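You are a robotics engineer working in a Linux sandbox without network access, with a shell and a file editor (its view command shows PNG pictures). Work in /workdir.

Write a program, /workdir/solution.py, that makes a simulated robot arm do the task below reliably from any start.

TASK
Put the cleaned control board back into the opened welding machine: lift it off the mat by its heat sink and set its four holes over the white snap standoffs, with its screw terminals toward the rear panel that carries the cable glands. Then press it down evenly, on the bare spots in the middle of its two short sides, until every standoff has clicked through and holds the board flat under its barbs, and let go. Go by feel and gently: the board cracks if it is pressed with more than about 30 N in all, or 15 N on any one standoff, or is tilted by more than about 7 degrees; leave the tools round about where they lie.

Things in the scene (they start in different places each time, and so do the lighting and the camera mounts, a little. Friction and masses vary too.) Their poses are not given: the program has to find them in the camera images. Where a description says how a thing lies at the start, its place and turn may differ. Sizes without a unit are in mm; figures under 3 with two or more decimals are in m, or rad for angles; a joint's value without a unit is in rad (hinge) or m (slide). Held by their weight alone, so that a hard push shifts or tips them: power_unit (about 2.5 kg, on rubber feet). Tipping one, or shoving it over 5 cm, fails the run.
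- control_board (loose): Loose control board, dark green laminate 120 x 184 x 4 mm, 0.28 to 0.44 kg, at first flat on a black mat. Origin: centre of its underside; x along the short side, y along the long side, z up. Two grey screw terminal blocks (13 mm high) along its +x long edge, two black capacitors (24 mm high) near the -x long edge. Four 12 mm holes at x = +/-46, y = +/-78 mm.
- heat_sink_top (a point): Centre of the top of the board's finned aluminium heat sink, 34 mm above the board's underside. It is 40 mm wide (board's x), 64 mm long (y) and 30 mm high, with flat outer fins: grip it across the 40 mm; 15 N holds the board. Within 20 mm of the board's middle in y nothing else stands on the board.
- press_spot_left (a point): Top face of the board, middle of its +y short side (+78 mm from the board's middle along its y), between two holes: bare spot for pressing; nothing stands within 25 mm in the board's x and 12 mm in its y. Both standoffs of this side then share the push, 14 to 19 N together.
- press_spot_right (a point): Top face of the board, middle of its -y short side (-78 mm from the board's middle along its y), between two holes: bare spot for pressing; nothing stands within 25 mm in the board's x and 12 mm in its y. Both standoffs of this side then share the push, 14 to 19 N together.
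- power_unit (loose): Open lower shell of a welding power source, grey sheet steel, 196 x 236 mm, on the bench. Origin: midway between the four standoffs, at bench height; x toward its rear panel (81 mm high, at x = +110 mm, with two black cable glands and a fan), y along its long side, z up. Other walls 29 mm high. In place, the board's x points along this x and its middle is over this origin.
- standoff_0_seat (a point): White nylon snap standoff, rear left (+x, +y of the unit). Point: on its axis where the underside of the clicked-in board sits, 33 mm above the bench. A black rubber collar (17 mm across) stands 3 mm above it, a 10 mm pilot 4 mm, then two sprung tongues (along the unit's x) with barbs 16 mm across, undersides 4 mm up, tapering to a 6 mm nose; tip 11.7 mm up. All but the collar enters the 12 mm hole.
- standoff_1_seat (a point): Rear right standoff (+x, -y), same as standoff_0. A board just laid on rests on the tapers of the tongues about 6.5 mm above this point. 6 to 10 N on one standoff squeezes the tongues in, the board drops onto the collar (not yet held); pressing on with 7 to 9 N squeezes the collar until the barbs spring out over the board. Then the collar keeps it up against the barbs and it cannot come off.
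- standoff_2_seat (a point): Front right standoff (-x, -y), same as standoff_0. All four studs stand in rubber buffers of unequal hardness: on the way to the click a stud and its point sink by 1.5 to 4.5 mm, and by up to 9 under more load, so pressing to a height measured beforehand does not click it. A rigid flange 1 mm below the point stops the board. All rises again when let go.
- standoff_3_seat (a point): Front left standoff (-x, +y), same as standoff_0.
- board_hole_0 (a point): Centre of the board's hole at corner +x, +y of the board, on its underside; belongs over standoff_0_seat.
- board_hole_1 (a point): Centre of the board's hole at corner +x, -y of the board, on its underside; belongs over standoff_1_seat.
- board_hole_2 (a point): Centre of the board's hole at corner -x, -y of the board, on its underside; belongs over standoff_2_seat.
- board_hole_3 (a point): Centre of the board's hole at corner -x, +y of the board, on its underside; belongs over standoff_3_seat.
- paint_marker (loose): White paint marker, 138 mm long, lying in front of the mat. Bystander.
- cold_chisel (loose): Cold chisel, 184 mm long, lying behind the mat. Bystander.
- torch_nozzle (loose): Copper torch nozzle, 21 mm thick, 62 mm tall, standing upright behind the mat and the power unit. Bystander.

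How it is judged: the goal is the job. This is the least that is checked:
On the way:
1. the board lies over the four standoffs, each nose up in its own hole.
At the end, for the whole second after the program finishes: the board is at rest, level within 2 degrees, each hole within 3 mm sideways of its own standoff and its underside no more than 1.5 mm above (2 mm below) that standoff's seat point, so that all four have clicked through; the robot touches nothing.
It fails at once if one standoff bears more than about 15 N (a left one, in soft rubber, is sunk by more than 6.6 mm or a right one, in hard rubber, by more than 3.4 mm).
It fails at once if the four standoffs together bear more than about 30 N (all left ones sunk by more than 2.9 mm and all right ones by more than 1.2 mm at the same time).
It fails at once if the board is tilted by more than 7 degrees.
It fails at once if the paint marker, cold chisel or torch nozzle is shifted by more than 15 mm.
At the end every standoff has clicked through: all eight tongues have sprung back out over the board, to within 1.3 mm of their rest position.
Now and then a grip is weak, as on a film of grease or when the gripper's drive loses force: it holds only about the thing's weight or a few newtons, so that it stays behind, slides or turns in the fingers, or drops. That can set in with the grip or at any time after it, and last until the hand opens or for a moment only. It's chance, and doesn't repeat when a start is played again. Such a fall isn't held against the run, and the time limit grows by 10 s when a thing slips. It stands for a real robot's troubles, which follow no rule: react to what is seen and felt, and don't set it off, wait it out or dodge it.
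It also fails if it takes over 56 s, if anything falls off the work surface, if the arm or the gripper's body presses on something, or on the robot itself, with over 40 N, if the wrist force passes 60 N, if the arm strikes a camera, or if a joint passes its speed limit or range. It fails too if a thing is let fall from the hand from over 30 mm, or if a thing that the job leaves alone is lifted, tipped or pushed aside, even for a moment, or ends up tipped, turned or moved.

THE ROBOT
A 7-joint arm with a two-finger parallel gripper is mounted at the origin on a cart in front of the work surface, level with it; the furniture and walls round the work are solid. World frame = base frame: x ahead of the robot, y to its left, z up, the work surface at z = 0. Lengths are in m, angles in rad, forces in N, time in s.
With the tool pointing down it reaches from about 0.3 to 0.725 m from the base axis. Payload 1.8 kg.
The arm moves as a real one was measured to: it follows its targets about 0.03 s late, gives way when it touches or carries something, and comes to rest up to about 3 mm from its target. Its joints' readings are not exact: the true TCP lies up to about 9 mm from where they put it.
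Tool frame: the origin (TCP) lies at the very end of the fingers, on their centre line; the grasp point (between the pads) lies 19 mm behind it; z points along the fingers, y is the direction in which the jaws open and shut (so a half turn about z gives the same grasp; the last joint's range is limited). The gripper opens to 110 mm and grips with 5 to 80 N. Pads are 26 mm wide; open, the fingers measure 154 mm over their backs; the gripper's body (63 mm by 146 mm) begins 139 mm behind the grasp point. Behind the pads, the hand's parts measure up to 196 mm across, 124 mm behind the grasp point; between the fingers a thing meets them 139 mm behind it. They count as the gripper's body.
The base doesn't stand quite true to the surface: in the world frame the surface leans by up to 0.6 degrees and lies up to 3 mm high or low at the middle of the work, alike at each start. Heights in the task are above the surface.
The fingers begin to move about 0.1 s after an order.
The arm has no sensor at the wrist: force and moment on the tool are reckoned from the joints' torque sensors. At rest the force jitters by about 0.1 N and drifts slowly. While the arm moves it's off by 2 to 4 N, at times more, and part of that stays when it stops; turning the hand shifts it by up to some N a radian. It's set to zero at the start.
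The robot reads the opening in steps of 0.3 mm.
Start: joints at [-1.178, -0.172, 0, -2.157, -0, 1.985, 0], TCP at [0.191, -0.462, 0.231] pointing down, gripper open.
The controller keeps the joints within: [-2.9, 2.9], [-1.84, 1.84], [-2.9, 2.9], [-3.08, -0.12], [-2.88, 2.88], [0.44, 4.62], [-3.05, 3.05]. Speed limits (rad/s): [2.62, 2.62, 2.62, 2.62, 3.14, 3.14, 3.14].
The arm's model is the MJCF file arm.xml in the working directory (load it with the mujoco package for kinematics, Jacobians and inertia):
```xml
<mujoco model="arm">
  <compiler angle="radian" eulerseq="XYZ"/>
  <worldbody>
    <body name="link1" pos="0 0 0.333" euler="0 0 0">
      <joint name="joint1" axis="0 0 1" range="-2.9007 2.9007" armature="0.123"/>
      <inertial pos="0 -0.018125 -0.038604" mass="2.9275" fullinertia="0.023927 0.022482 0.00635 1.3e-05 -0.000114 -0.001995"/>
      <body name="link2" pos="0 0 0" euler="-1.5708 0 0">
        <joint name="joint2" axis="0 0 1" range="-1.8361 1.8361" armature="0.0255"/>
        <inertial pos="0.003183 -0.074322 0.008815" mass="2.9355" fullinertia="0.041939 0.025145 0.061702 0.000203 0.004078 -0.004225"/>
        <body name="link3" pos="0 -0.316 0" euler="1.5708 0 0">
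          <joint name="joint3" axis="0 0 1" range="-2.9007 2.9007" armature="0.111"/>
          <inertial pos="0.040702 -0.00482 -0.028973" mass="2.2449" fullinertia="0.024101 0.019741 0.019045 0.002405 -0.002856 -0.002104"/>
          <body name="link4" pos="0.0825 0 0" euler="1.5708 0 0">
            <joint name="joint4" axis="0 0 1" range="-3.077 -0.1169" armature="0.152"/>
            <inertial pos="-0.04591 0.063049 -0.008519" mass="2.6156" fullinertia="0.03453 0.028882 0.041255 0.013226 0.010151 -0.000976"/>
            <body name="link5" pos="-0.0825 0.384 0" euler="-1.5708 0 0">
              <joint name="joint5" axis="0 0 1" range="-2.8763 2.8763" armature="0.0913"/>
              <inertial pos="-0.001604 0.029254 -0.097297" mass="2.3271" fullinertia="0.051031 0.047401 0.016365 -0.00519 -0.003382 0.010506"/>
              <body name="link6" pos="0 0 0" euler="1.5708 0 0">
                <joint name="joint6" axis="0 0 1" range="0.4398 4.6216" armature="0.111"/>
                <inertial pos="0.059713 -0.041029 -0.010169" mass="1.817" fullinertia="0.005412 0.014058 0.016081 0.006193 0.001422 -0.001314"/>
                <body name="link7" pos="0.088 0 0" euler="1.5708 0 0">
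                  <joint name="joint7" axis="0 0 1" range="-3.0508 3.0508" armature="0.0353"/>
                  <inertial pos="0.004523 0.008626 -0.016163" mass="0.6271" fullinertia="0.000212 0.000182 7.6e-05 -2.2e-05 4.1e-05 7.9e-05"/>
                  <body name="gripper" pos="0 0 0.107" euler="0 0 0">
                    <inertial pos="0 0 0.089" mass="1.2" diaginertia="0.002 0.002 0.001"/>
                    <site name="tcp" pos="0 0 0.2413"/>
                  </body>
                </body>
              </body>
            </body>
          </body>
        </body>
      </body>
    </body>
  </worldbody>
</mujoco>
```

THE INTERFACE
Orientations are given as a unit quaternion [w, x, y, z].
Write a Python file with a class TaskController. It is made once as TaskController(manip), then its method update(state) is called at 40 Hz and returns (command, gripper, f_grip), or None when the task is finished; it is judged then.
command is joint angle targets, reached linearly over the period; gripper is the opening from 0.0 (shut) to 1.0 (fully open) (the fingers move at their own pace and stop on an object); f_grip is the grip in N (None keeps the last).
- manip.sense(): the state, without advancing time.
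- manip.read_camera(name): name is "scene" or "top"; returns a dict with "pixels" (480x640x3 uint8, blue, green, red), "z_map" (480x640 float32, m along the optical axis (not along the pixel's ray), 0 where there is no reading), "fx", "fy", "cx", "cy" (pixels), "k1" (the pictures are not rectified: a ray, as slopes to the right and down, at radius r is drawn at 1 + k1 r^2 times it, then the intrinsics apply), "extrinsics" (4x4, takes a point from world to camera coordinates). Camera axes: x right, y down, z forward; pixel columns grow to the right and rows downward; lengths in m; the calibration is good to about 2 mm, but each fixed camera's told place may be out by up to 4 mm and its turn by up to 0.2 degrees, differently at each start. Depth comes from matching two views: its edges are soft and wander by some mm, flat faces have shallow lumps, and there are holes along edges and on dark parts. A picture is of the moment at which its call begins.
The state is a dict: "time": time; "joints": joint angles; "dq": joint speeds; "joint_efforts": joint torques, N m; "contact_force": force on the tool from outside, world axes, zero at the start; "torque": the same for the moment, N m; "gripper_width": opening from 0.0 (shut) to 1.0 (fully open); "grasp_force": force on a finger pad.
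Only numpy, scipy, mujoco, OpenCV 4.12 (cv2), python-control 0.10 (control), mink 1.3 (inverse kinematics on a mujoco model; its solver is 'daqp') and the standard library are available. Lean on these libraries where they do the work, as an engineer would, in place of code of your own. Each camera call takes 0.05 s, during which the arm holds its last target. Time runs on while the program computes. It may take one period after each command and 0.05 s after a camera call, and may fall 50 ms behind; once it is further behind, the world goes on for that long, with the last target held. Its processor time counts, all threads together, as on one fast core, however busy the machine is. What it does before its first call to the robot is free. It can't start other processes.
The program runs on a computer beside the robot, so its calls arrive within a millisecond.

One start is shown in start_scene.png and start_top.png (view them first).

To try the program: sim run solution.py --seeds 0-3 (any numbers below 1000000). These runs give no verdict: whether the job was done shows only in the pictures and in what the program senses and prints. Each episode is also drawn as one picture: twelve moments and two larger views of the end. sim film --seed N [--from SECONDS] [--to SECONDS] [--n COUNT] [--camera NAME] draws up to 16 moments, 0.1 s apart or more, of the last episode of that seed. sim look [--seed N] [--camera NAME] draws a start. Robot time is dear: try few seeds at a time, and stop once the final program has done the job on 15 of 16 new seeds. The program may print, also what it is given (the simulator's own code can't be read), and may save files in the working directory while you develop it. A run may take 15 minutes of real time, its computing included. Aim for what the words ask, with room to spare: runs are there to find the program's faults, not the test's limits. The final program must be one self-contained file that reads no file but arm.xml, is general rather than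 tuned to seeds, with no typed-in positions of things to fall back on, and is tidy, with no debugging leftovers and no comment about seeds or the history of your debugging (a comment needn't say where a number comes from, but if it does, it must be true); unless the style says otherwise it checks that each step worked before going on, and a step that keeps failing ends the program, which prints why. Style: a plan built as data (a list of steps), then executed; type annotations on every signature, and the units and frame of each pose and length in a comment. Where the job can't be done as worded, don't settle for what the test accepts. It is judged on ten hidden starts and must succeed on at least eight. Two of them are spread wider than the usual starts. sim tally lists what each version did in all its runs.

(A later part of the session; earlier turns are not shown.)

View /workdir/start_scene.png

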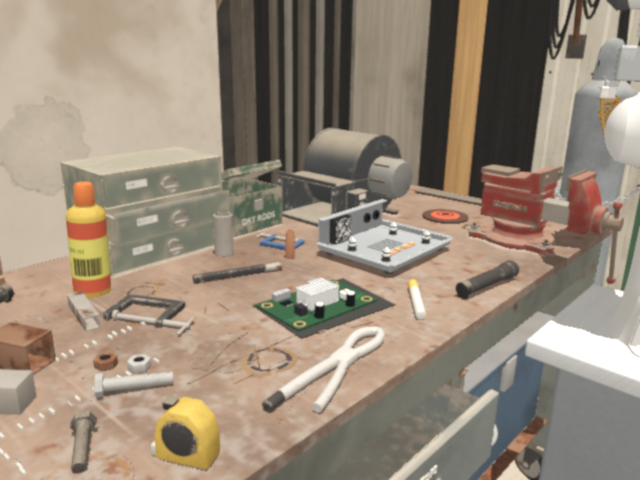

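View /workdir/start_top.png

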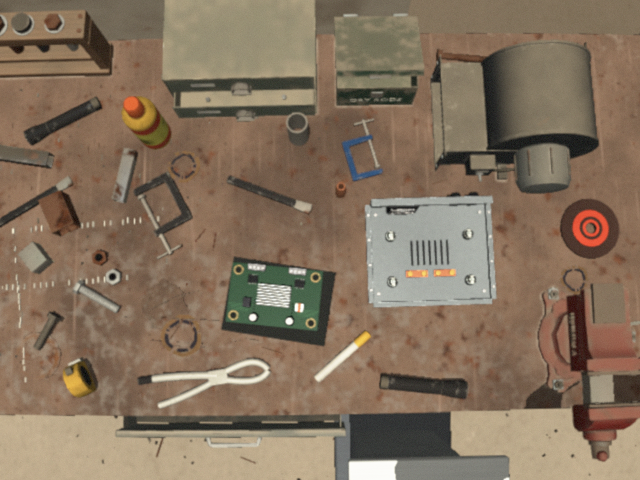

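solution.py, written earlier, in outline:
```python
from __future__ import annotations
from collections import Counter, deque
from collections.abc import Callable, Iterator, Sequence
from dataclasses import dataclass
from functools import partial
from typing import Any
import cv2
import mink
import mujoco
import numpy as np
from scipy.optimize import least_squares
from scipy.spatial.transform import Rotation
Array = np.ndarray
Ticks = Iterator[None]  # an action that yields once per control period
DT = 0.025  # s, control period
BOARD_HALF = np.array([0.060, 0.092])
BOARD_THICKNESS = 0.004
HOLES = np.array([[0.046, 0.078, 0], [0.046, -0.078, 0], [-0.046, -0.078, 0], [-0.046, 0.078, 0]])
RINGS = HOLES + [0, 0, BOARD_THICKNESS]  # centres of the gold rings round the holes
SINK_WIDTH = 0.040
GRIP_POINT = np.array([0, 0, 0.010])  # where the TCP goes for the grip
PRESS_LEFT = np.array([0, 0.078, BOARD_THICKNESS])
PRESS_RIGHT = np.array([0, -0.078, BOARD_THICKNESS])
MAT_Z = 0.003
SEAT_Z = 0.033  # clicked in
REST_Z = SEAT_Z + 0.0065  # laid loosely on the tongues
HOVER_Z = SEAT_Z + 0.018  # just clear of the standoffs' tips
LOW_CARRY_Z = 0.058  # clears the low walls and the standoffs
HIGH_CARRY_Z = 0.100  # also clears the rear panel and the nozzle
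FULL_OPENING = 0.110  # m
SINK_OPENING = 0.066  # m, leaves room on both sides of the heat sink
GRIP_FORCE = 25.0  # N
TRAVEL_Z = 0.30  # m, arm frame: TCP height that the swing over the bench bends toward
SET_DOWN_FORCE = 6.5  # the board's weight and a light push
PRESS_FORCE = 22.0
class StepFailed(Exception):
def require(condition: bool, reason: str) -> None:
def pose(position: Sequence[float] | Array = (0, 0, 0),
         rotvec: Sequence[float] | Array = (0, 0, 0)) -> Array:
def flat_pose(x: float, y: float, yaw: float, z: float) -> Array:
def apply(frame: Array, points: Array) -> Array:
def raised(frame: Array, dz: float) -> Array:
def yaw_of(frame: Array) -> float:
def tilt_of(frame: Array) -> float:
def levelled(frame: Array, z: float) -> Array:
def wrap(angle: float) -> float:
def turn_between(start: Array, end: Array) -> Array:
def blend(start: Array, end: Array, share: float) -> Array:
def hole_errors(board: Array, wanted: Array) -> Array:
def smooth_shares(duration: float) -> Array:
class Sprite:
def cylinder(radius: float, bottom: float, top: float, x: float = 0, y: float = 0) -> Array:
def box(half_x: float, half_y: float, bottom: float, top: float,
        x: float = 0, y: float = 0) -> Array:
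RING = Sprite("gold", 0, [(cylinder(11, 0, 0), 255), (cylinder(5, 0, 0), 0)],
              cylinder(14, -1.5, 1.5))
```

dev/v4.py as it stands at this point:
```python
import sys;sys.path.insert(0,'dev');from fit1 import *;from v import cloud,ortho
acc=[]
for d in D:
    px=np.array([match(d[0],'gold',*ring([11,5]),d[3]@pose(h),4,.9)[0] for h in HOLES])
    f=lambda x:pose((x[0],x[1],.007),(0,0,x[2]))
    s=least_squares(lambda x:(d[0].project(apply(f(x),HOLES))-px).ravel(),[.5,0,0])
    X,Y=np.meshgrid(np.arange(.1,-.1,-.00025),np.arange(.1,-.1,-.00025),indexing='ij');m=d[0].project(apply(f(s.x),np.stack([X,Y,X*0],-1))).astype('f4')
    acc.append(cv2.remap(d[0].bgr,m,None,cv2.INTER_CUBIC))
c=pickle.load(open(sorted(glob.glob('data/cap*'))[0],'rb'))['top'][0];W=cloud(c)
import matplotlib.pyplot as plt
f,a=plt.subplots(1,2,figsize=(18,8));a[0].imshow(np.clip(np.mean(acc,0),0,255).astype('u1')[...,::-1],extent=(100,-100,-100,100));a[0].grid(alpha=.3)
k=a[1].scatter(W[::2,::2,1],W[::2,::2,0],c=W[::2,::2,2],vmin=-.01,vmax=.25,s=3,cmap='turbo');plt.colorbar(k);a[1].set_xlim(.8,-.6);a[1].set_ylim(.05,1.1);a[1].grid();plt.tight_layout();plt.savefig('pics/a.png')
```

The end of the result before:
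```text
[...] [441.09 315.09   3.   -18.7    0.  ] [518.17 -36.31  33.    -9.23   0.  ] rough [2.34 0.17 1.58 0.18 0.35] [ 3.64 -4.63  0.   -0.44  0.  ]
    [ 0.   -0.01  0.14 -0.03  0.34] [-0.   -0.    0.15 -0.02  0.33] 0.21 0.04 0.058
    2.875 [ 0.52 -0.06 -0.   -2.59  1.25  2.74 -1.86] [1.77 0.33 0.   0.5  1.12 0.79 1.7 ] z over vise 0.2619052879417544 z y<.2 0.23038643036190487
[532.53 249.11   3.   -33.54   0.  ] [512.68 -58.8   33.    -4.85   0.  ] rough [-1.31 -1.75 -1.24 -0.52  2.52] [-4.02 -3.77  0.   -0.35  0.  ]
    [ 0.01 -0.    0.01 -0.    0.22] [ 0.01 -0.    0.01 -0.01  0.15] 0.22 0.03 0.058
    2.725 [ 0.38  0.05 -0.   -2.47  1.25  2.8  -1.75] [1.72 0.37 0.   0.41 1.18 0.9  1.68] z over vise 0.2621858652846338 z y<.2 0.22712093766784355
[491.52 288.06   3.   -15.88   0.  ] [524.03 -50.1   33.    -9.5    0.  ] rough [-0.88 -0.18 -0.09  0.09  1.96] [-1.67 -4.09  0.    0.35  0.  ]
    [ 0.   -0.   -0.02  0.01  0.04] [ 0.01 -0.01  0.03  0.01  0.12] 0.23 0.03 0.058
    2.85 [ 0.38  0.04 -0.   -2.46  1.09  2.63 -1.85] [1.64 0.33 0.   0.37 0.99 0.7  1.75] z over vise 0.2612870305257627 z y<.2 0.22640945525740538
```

```bash
cd /workdir; cat > dev/mk.sh <<'E'
cat solution.py dev/wrap.txt $1 > dev/dbg.py
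E
cat > dev/wrap.txt <<'E'


import pickle, time as _t
np.set_printoptions(precision=2,suppress=True,linewidth=170)
_TC=TaskController
_f=lambda T:np.r_[T[:3,3]*1e3,np.degrees(Rotation.from_matrix(T[:3,:3]).as_rotvec())]
class _M:
    def __init__(s,m,o): s.m=m;s.o=o
    def sense(s): return s.m.sense()
    def read_camera(s,n):
        f=s.m.read_camera(n);s.o.frames.append((s.o.log[-1][0] if s.o.log else 0,n,f));return f
class TaskController(_TC):
    def __init__(s,m):
        s.log=[];s.frames=[];s.tracks=[];s.m=m;super().__init__(_M(m,s));j=s.job
        tb=j.eyes.track_board;fs=j.eyes.finger_shift
        def track(g,*a,**k):
            s.tracks.append((j.arm.state['time'],g));b=tb(g,*a,**k);print('      t %.1f board-guess'%j.arm.state['time'],_f(np.linalg.inv(g)@b),' in seats',_f(np.linalg.inv(j.seats)@b));return b
        def fsh(*a):
            d=fs(*a);print('      shift',j.arm.shift*1e3,'+',d*1e3);return d
        j.eyes.track_board=track;j.eyes.finger_shift=fsh
    def update(s,st):
        try: r=super().update(st)
        except Exception:
            import traceback;traceback.print_exc();r=None
        j=s.job;a=j.arm;I=np.linalg.inv(j.seats)
        s.log.append(np.r_[st['time'],(I@a.goal())[:3,3],(I@a.tool())[:3,3],st['contact_force'],st['torque'],a.width,st['grasp_force']])
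        if r is None:
            j.eyes.look();fn='data/run_%d_%d.pkl'%(j.mat[0,3]*1e3,j.mat[1,3]*1e3);print(fn,'board',_f(j.mat),'unit',_f(j.seats))
            pickle.dump(dict(log=np.array(s.log),frames=s.frames,ext=j.eyes.extrinsics,seats=j.seats,mat=j.mat,tracks=s.tracks),open(fn,'wb'))
        return r
E
cat > dev/pl.py <<'E'
import pickle,sys,numpy as np,matplotlib.pyplot as plt
fs=sys.argv[1:];f,A=plt.subplots(len(fs),3,figsize=(19,4.2*len(fs)),squeeze=False,width_ratios=[2,1,1])
for fn,a in zip(fs,A):
    L=pickle.load(open(fn,'rb'))['log'];a[0].plot(L[:,0],L[:,7:10],lw=.8);a[0].plot(L[:,0],L[:,14],'k',lw=.6);a[0].plot(L[:,0],L[:,6]*200,'m',lw=.6);a[0].set_ylim(-10,30);a[0].set_title(fn)
    for k,s in((1,1),(2,-1)):
        m=(abs(L[:,5]-s*.078)<.01)&(L[:,6]<.02)&(L[:,13]<.01);a[k].plot(L[m,6]*1e3,L[m,9],'.-',lw=.7,ms=3);a[k].plot(L[m,6]*1e3,L[m,7:9],lw=.4);a[k].set_xlim(18,-5);a[k].set_ylim(-5,27)
    for x in a:x.grid()
plt.tight_layout();plt.savefig('pics/a.png')
E
sh dev/mk.sh; sim run dev/dbg.py --seeds 0-1
```

```text
seed 0: ran (4.91 s, 0.23 s of it while the program computed)
  peaks (forces smoothed over 0.04 s; joint_speed as a share of its limit): {'wrist_N': 2.95, 'joint_speed': 0.56}
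  printed:
      0.4 s  survey: done
    find the hand the fingers are not in the top view
    data/run_488_266.pkl board [488.24 266.92   3.     0.     0.     6.03] unit [514.99 -44.25  33.     0.     0.     3.35]
seed 1: ran (14.57 s, 0.23 s of it while the program computed)
  peaks (forces smoothed over 0.04 s; joint_speed as a share of its limit): {'wrist_N': 10.38, 'joint_speed': 1.0}
  printed:
      0.3 s  survey: done
          shift [0. 0. 0.] + [-5.89 -0.67 -2.58]
      3.2 s  find the hand: done
      6.2 s  grasp: done
          t 7.0 board-guess [ 2.31  0.91  0.34  0.12 -0.09  0.02]  in seats [  9.62 231.51 -10.73   0.14  -0.13 -34.52]
      7.0 s  lift: done
          t 9.5 board-guess [-2.89  2.21  6.3   0.21  1.36 -0.54]  in seats [-2.81  1.05 31.3   0.02  1.38 -0.64]
      9.5 s  carry: done
          t 10.3 board-guess [-0.4  -0.23 -4.17 -0.16  0.58 -0.35]  in seats [-1.11 -0.29 14.94 -0.13  0.55 -0.44]
          t 11.0 board-guess [ 0.57 -0.06  1.65  0.07 -0.37  0.33]  in seats [-0.02 -0.62 19.5  -0.05 -0.27  0.33]
          t 11.7 board-guess [ 0.42 -0.24 -0.87 -0.03  0.17  0.28]  in seats [ 0.26 -0.67 17.24 -0.05  0.11  0.33]
          t 12.4 board-guess [-0.86  0.34  0.72  0.03  0.11 -0.49]  in seats [-0.53 -0.09 18.58  0.01  0.18 -0.47]
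          t 13.1 board-guess [-1.29  0.4  -0.33 -0.01  0.27 -0.84]  in seats [-1.77  0.59 17.89 -0.01  0.33 -0.92]
    align the holes do not come to rest over the standoffs
    data/run_504_342.pkl board [504.99 342.27   3.     0.     0.   -24.34] unit [539.29 112.95  33.     0.     0.    10.22]
seed 0 drawn, picture: /workdir/pics/film_9_0.png
seed 1 drawn, picture: /workdir/pics/film_9_1.png
2 run
```

```bash
cd /workdir; cat > dev/fr.py <<'E'
import pickle,sys,numpy as np,cv2;sys.path.insert(0,'.');import solution as S
d=pickle.load(open('data/run_488_266.pkl','rb'));r=[]
for t,n,f in d['frames'][2:4]:
    v=S.View(n,f,d['ext'][n]);o=v.project(d['mat'][:3,3]+[0,0,.07]).astype(int)-50;r.append(cv2.resize(f['pixels'][o[1]:o[1]+100,o[0]:o[0]+100],(450,450),interpolation=cv2.INTER_CUBIC))
d=pickle.load(open('data/run_504_342.pkl','rb'))
for t,n,f in d['frames'][2:4]:
    v=S.View(n,f,d['ext'][n]);o=v.project(d['mat'][:3,3]+[0,0,.07]).astype(int)-50;r.append(cv2.resize(f['pixels'][o[1]:o[1]+100,o[0]:o[0]+100],(450,450),interpolation=cv2.INTER_CUBIC))
r2=[]
for t,n,f in d['frames'][-4:-2]:
    v=S.View(n,f,d['ext'][n]);o=v.project(d['seats'][:3,3]).astype(int)-70;r2.append(cv2.resize(f['pixels'][o[1]:o[1]+140,o[0]:o[0]+140],(900,900),interpolation=cv2.INTER_CUBIC))
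cv2.imwrite('pics/b.png',np.vstack([np.hstack(r),np.hstack(r2)]))
for t,g in d['tracks']:
    for tt,n,f in d['frames']:
        if abs(tt-t)<.06:
            v=S.View(n,f,d['ext'][n]);print(round(t,1),n,[(np.round(m[0]-v.project(S.apply(g,c)),1).tolist(),round(m[1],2)) for c in S.RINGS for m in [v.match(S.RING,g@S.pose(c),9)]])
E
python dev/fr.py; python dev/pl.py data/run_504_342.pkl
```

View /workdir/pics/b.png

```text
7.0 top [([-4.0, 2.6], 0.24), ([0.2, -0.8], 0.96), ([7.8, 2.7], 0.24), ([0.3, -0.8], 0.69)]
7.0 scene [([-0.9, -0.7], 0.82), ([-1.2, -0.5], 0.94), ([-1.2, -0.5], 0.87), ([-0.9, -0.7], 0.97)]
9.5 top [([-0.6, 1.0], 0.91), ([1.7, 7.2], 0.35), ([9.0, -5.2], 0.18), ([-3.0, -2.9], 0.35)]
9.5 scene [([0.3, -2.2], 0.88), ([-9.0, -3.9], 0.45), ([5.8, -4.9], 0.69), ([0.4, -3.2], 0.91)]
10.3 top [([0.3, 0.3], 0.92), ([9.0, -2.1], 0.36), ([9.0, -8.2], 0.18), ([-6.5, -8.6], 0.33)]
10.3 scene [([0.0, 2.2], 0.91), ([-9.0, -2.1], 0.4), ([5.8, -7.9], 0.69), ([-0.1, 1.9], 0.91)]
11.0 top [([-0.0, -0.0], 0.9), ([7.2, -8.7], 0.33), ([6.0, 8.1], 0.12), ([-8.0, -5.5], 0.37)]
11.0 scene [([-0.4, -1.0], 0.91), ([-4.1, 8.6], 0.45), ([5.8, -8.2], 0.69), ([0.1, -0.8], 0.96)]
11.7 top [([0.1, 0.2], 0.9), ([4.2, 6.7], 0.33), ([9.0, -4.7], 0.14), ([-7.5, -6.8], 0.37)]
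11.7 scene [([-0.4, 0.5], 0.88), ([-8.4, 7.1], 0.43), ([6.1, -8.2], 0.7), ([0.1, 0.3], 0.91)]
12.4 top [([0.1, 0.1], 0.91), ([6.8, -9.0], 0.32), ([4.7, -6.2], 0.12), ([0.6, -2.6], 0.31)]
12.4 scene [([-0.0, -0.3], 0.94), ([-4.2, 5.2], 0.5), ([6.2, -8.2], 0.7), ([-0.1, -0.3], 0.91)]
13.1 top [([0.2, 0.1], 0.9), ([7.3, -8.0], 0.39), ([4.9, -5.6], 0.11), ([1.9, -7.6], 0.35)]
13.1 scene [([0.2, 0.2], 0.89), ([-8.4, 8.4], 0.44), ([6.0, -8.3], 0.69), ([-0.2, 0.2], 0.91)]
13.1 top [([0.2, 0.0], 0.91), ([7.2, -8.1], 0.34), ([5.6, 1.9], 0.1), ([-0.8, 8.2], 0.31)]
13.1 scene [([0.1, 0.3], 0.9), ([-2.8, 5.8], 0.43), ([6.2, -8.2], 0.69), ([-0.3, 0.2], 0.92)]
```

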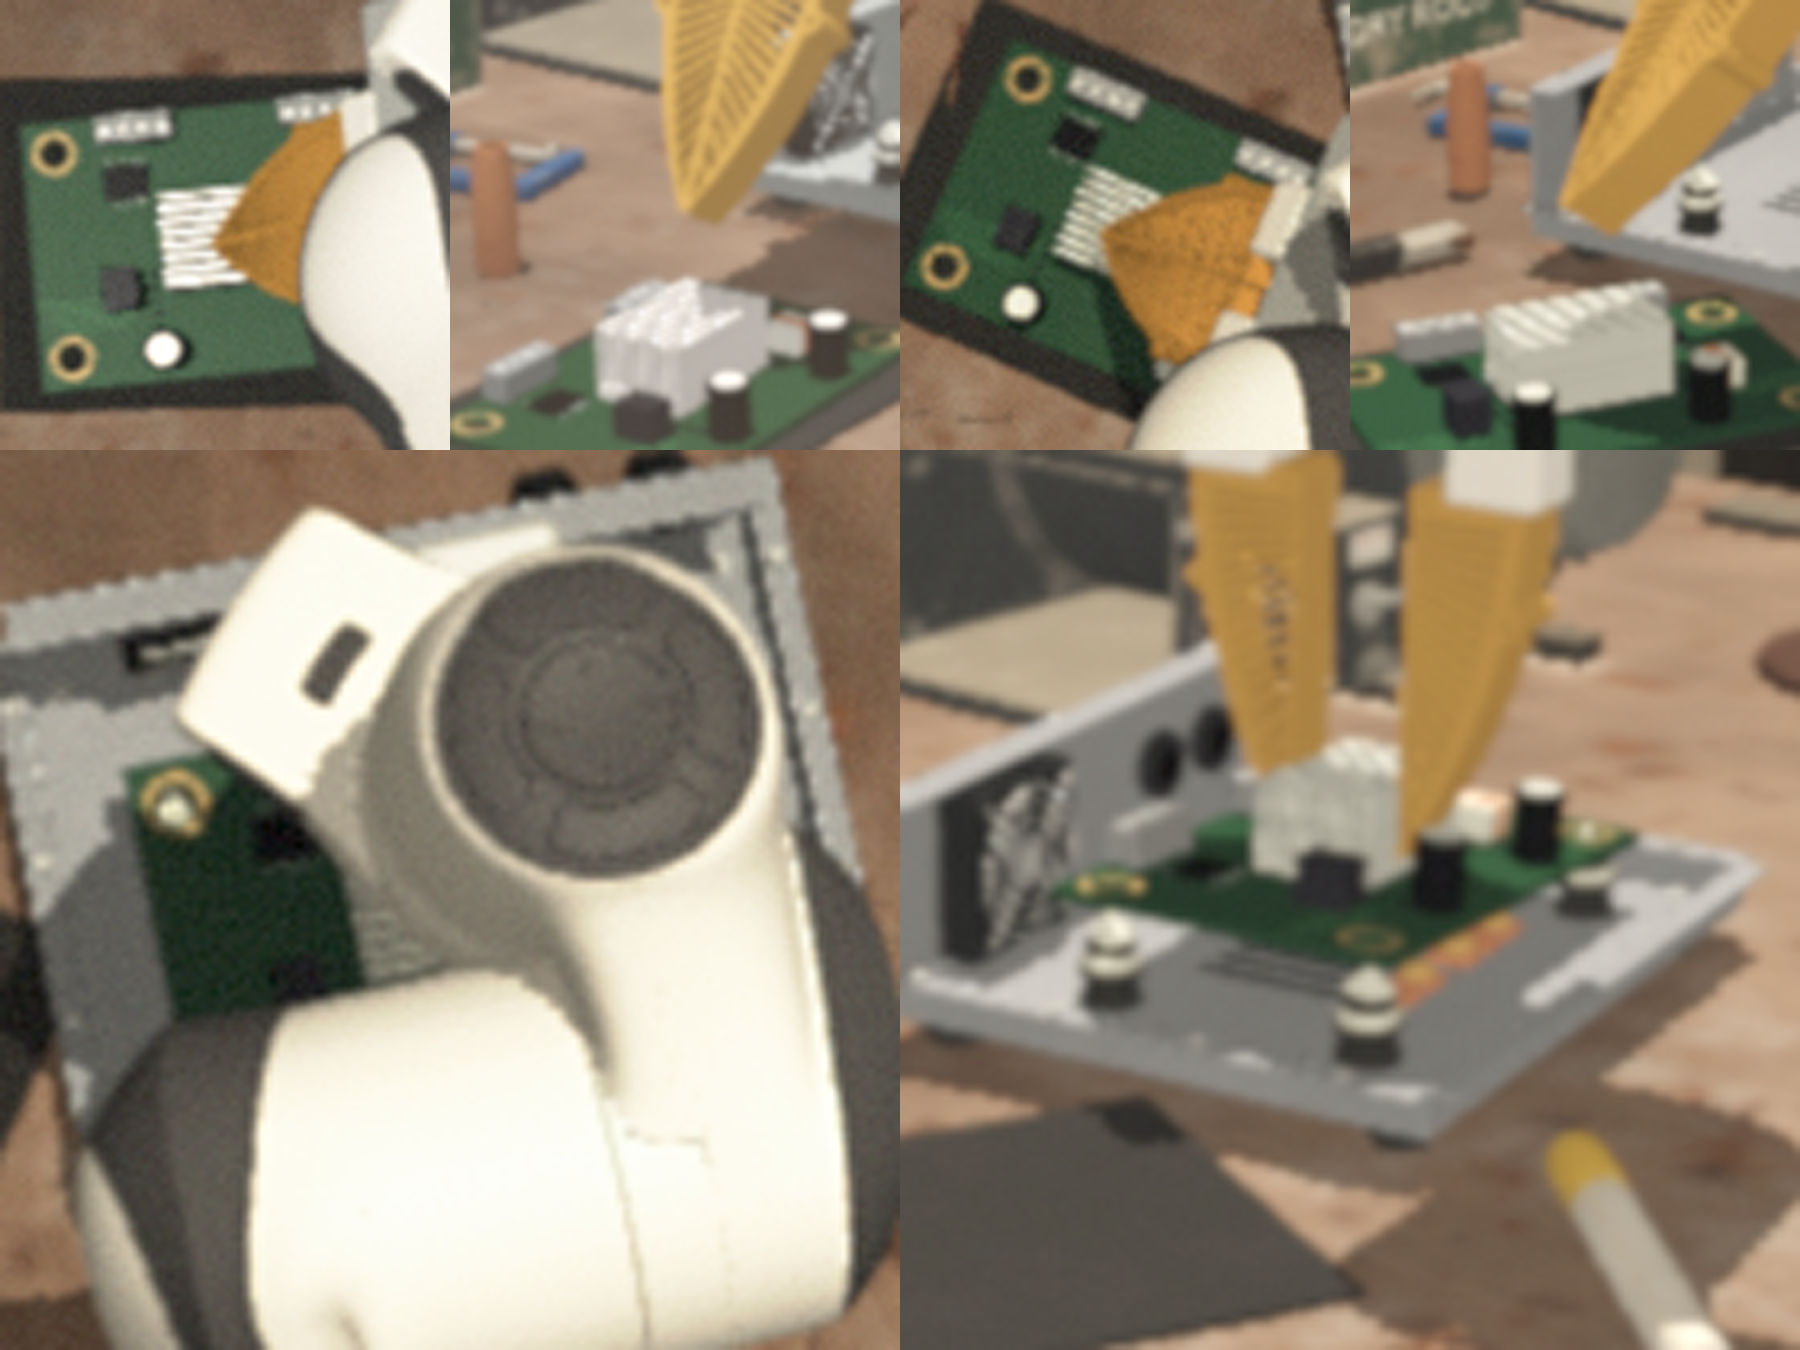

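```bash
cd /workdir; cat > dev/pl2.py <<'E'
import pickle,sys,numpy as np,matplotlib.pyplot as plt
L=pickle.load(open(sys.argv[1],'rb'))['log'];m=(L[:,0]>float(sys.argv[2]))&(L[:,0]<float(sys.argv[3]));L=L[m]
f,a=plt.subplots(4,figsize=(16,12),sharex=True)
a[0].plot(L[:,0],L[:,[3,6]]*1e3,'.-');a[1].plot(L[:,0],(L[:,4:7]-L[:,1:4])*1e3);a[1].set_ylim(-5,5);a[2].plot(L[:,0],L[:,7:10]);a[3].plot(L[:,0],L[:,13]*1e3);a[3].plot(L[:,0],L[:,14])
for x in a:x.grid()
plt.tight_layout();plt.savefig('pics/a.png')
E
python dev/pl2.py data/run_504_342.pkl 4.5 14
```

View /workdir/pics/a.png

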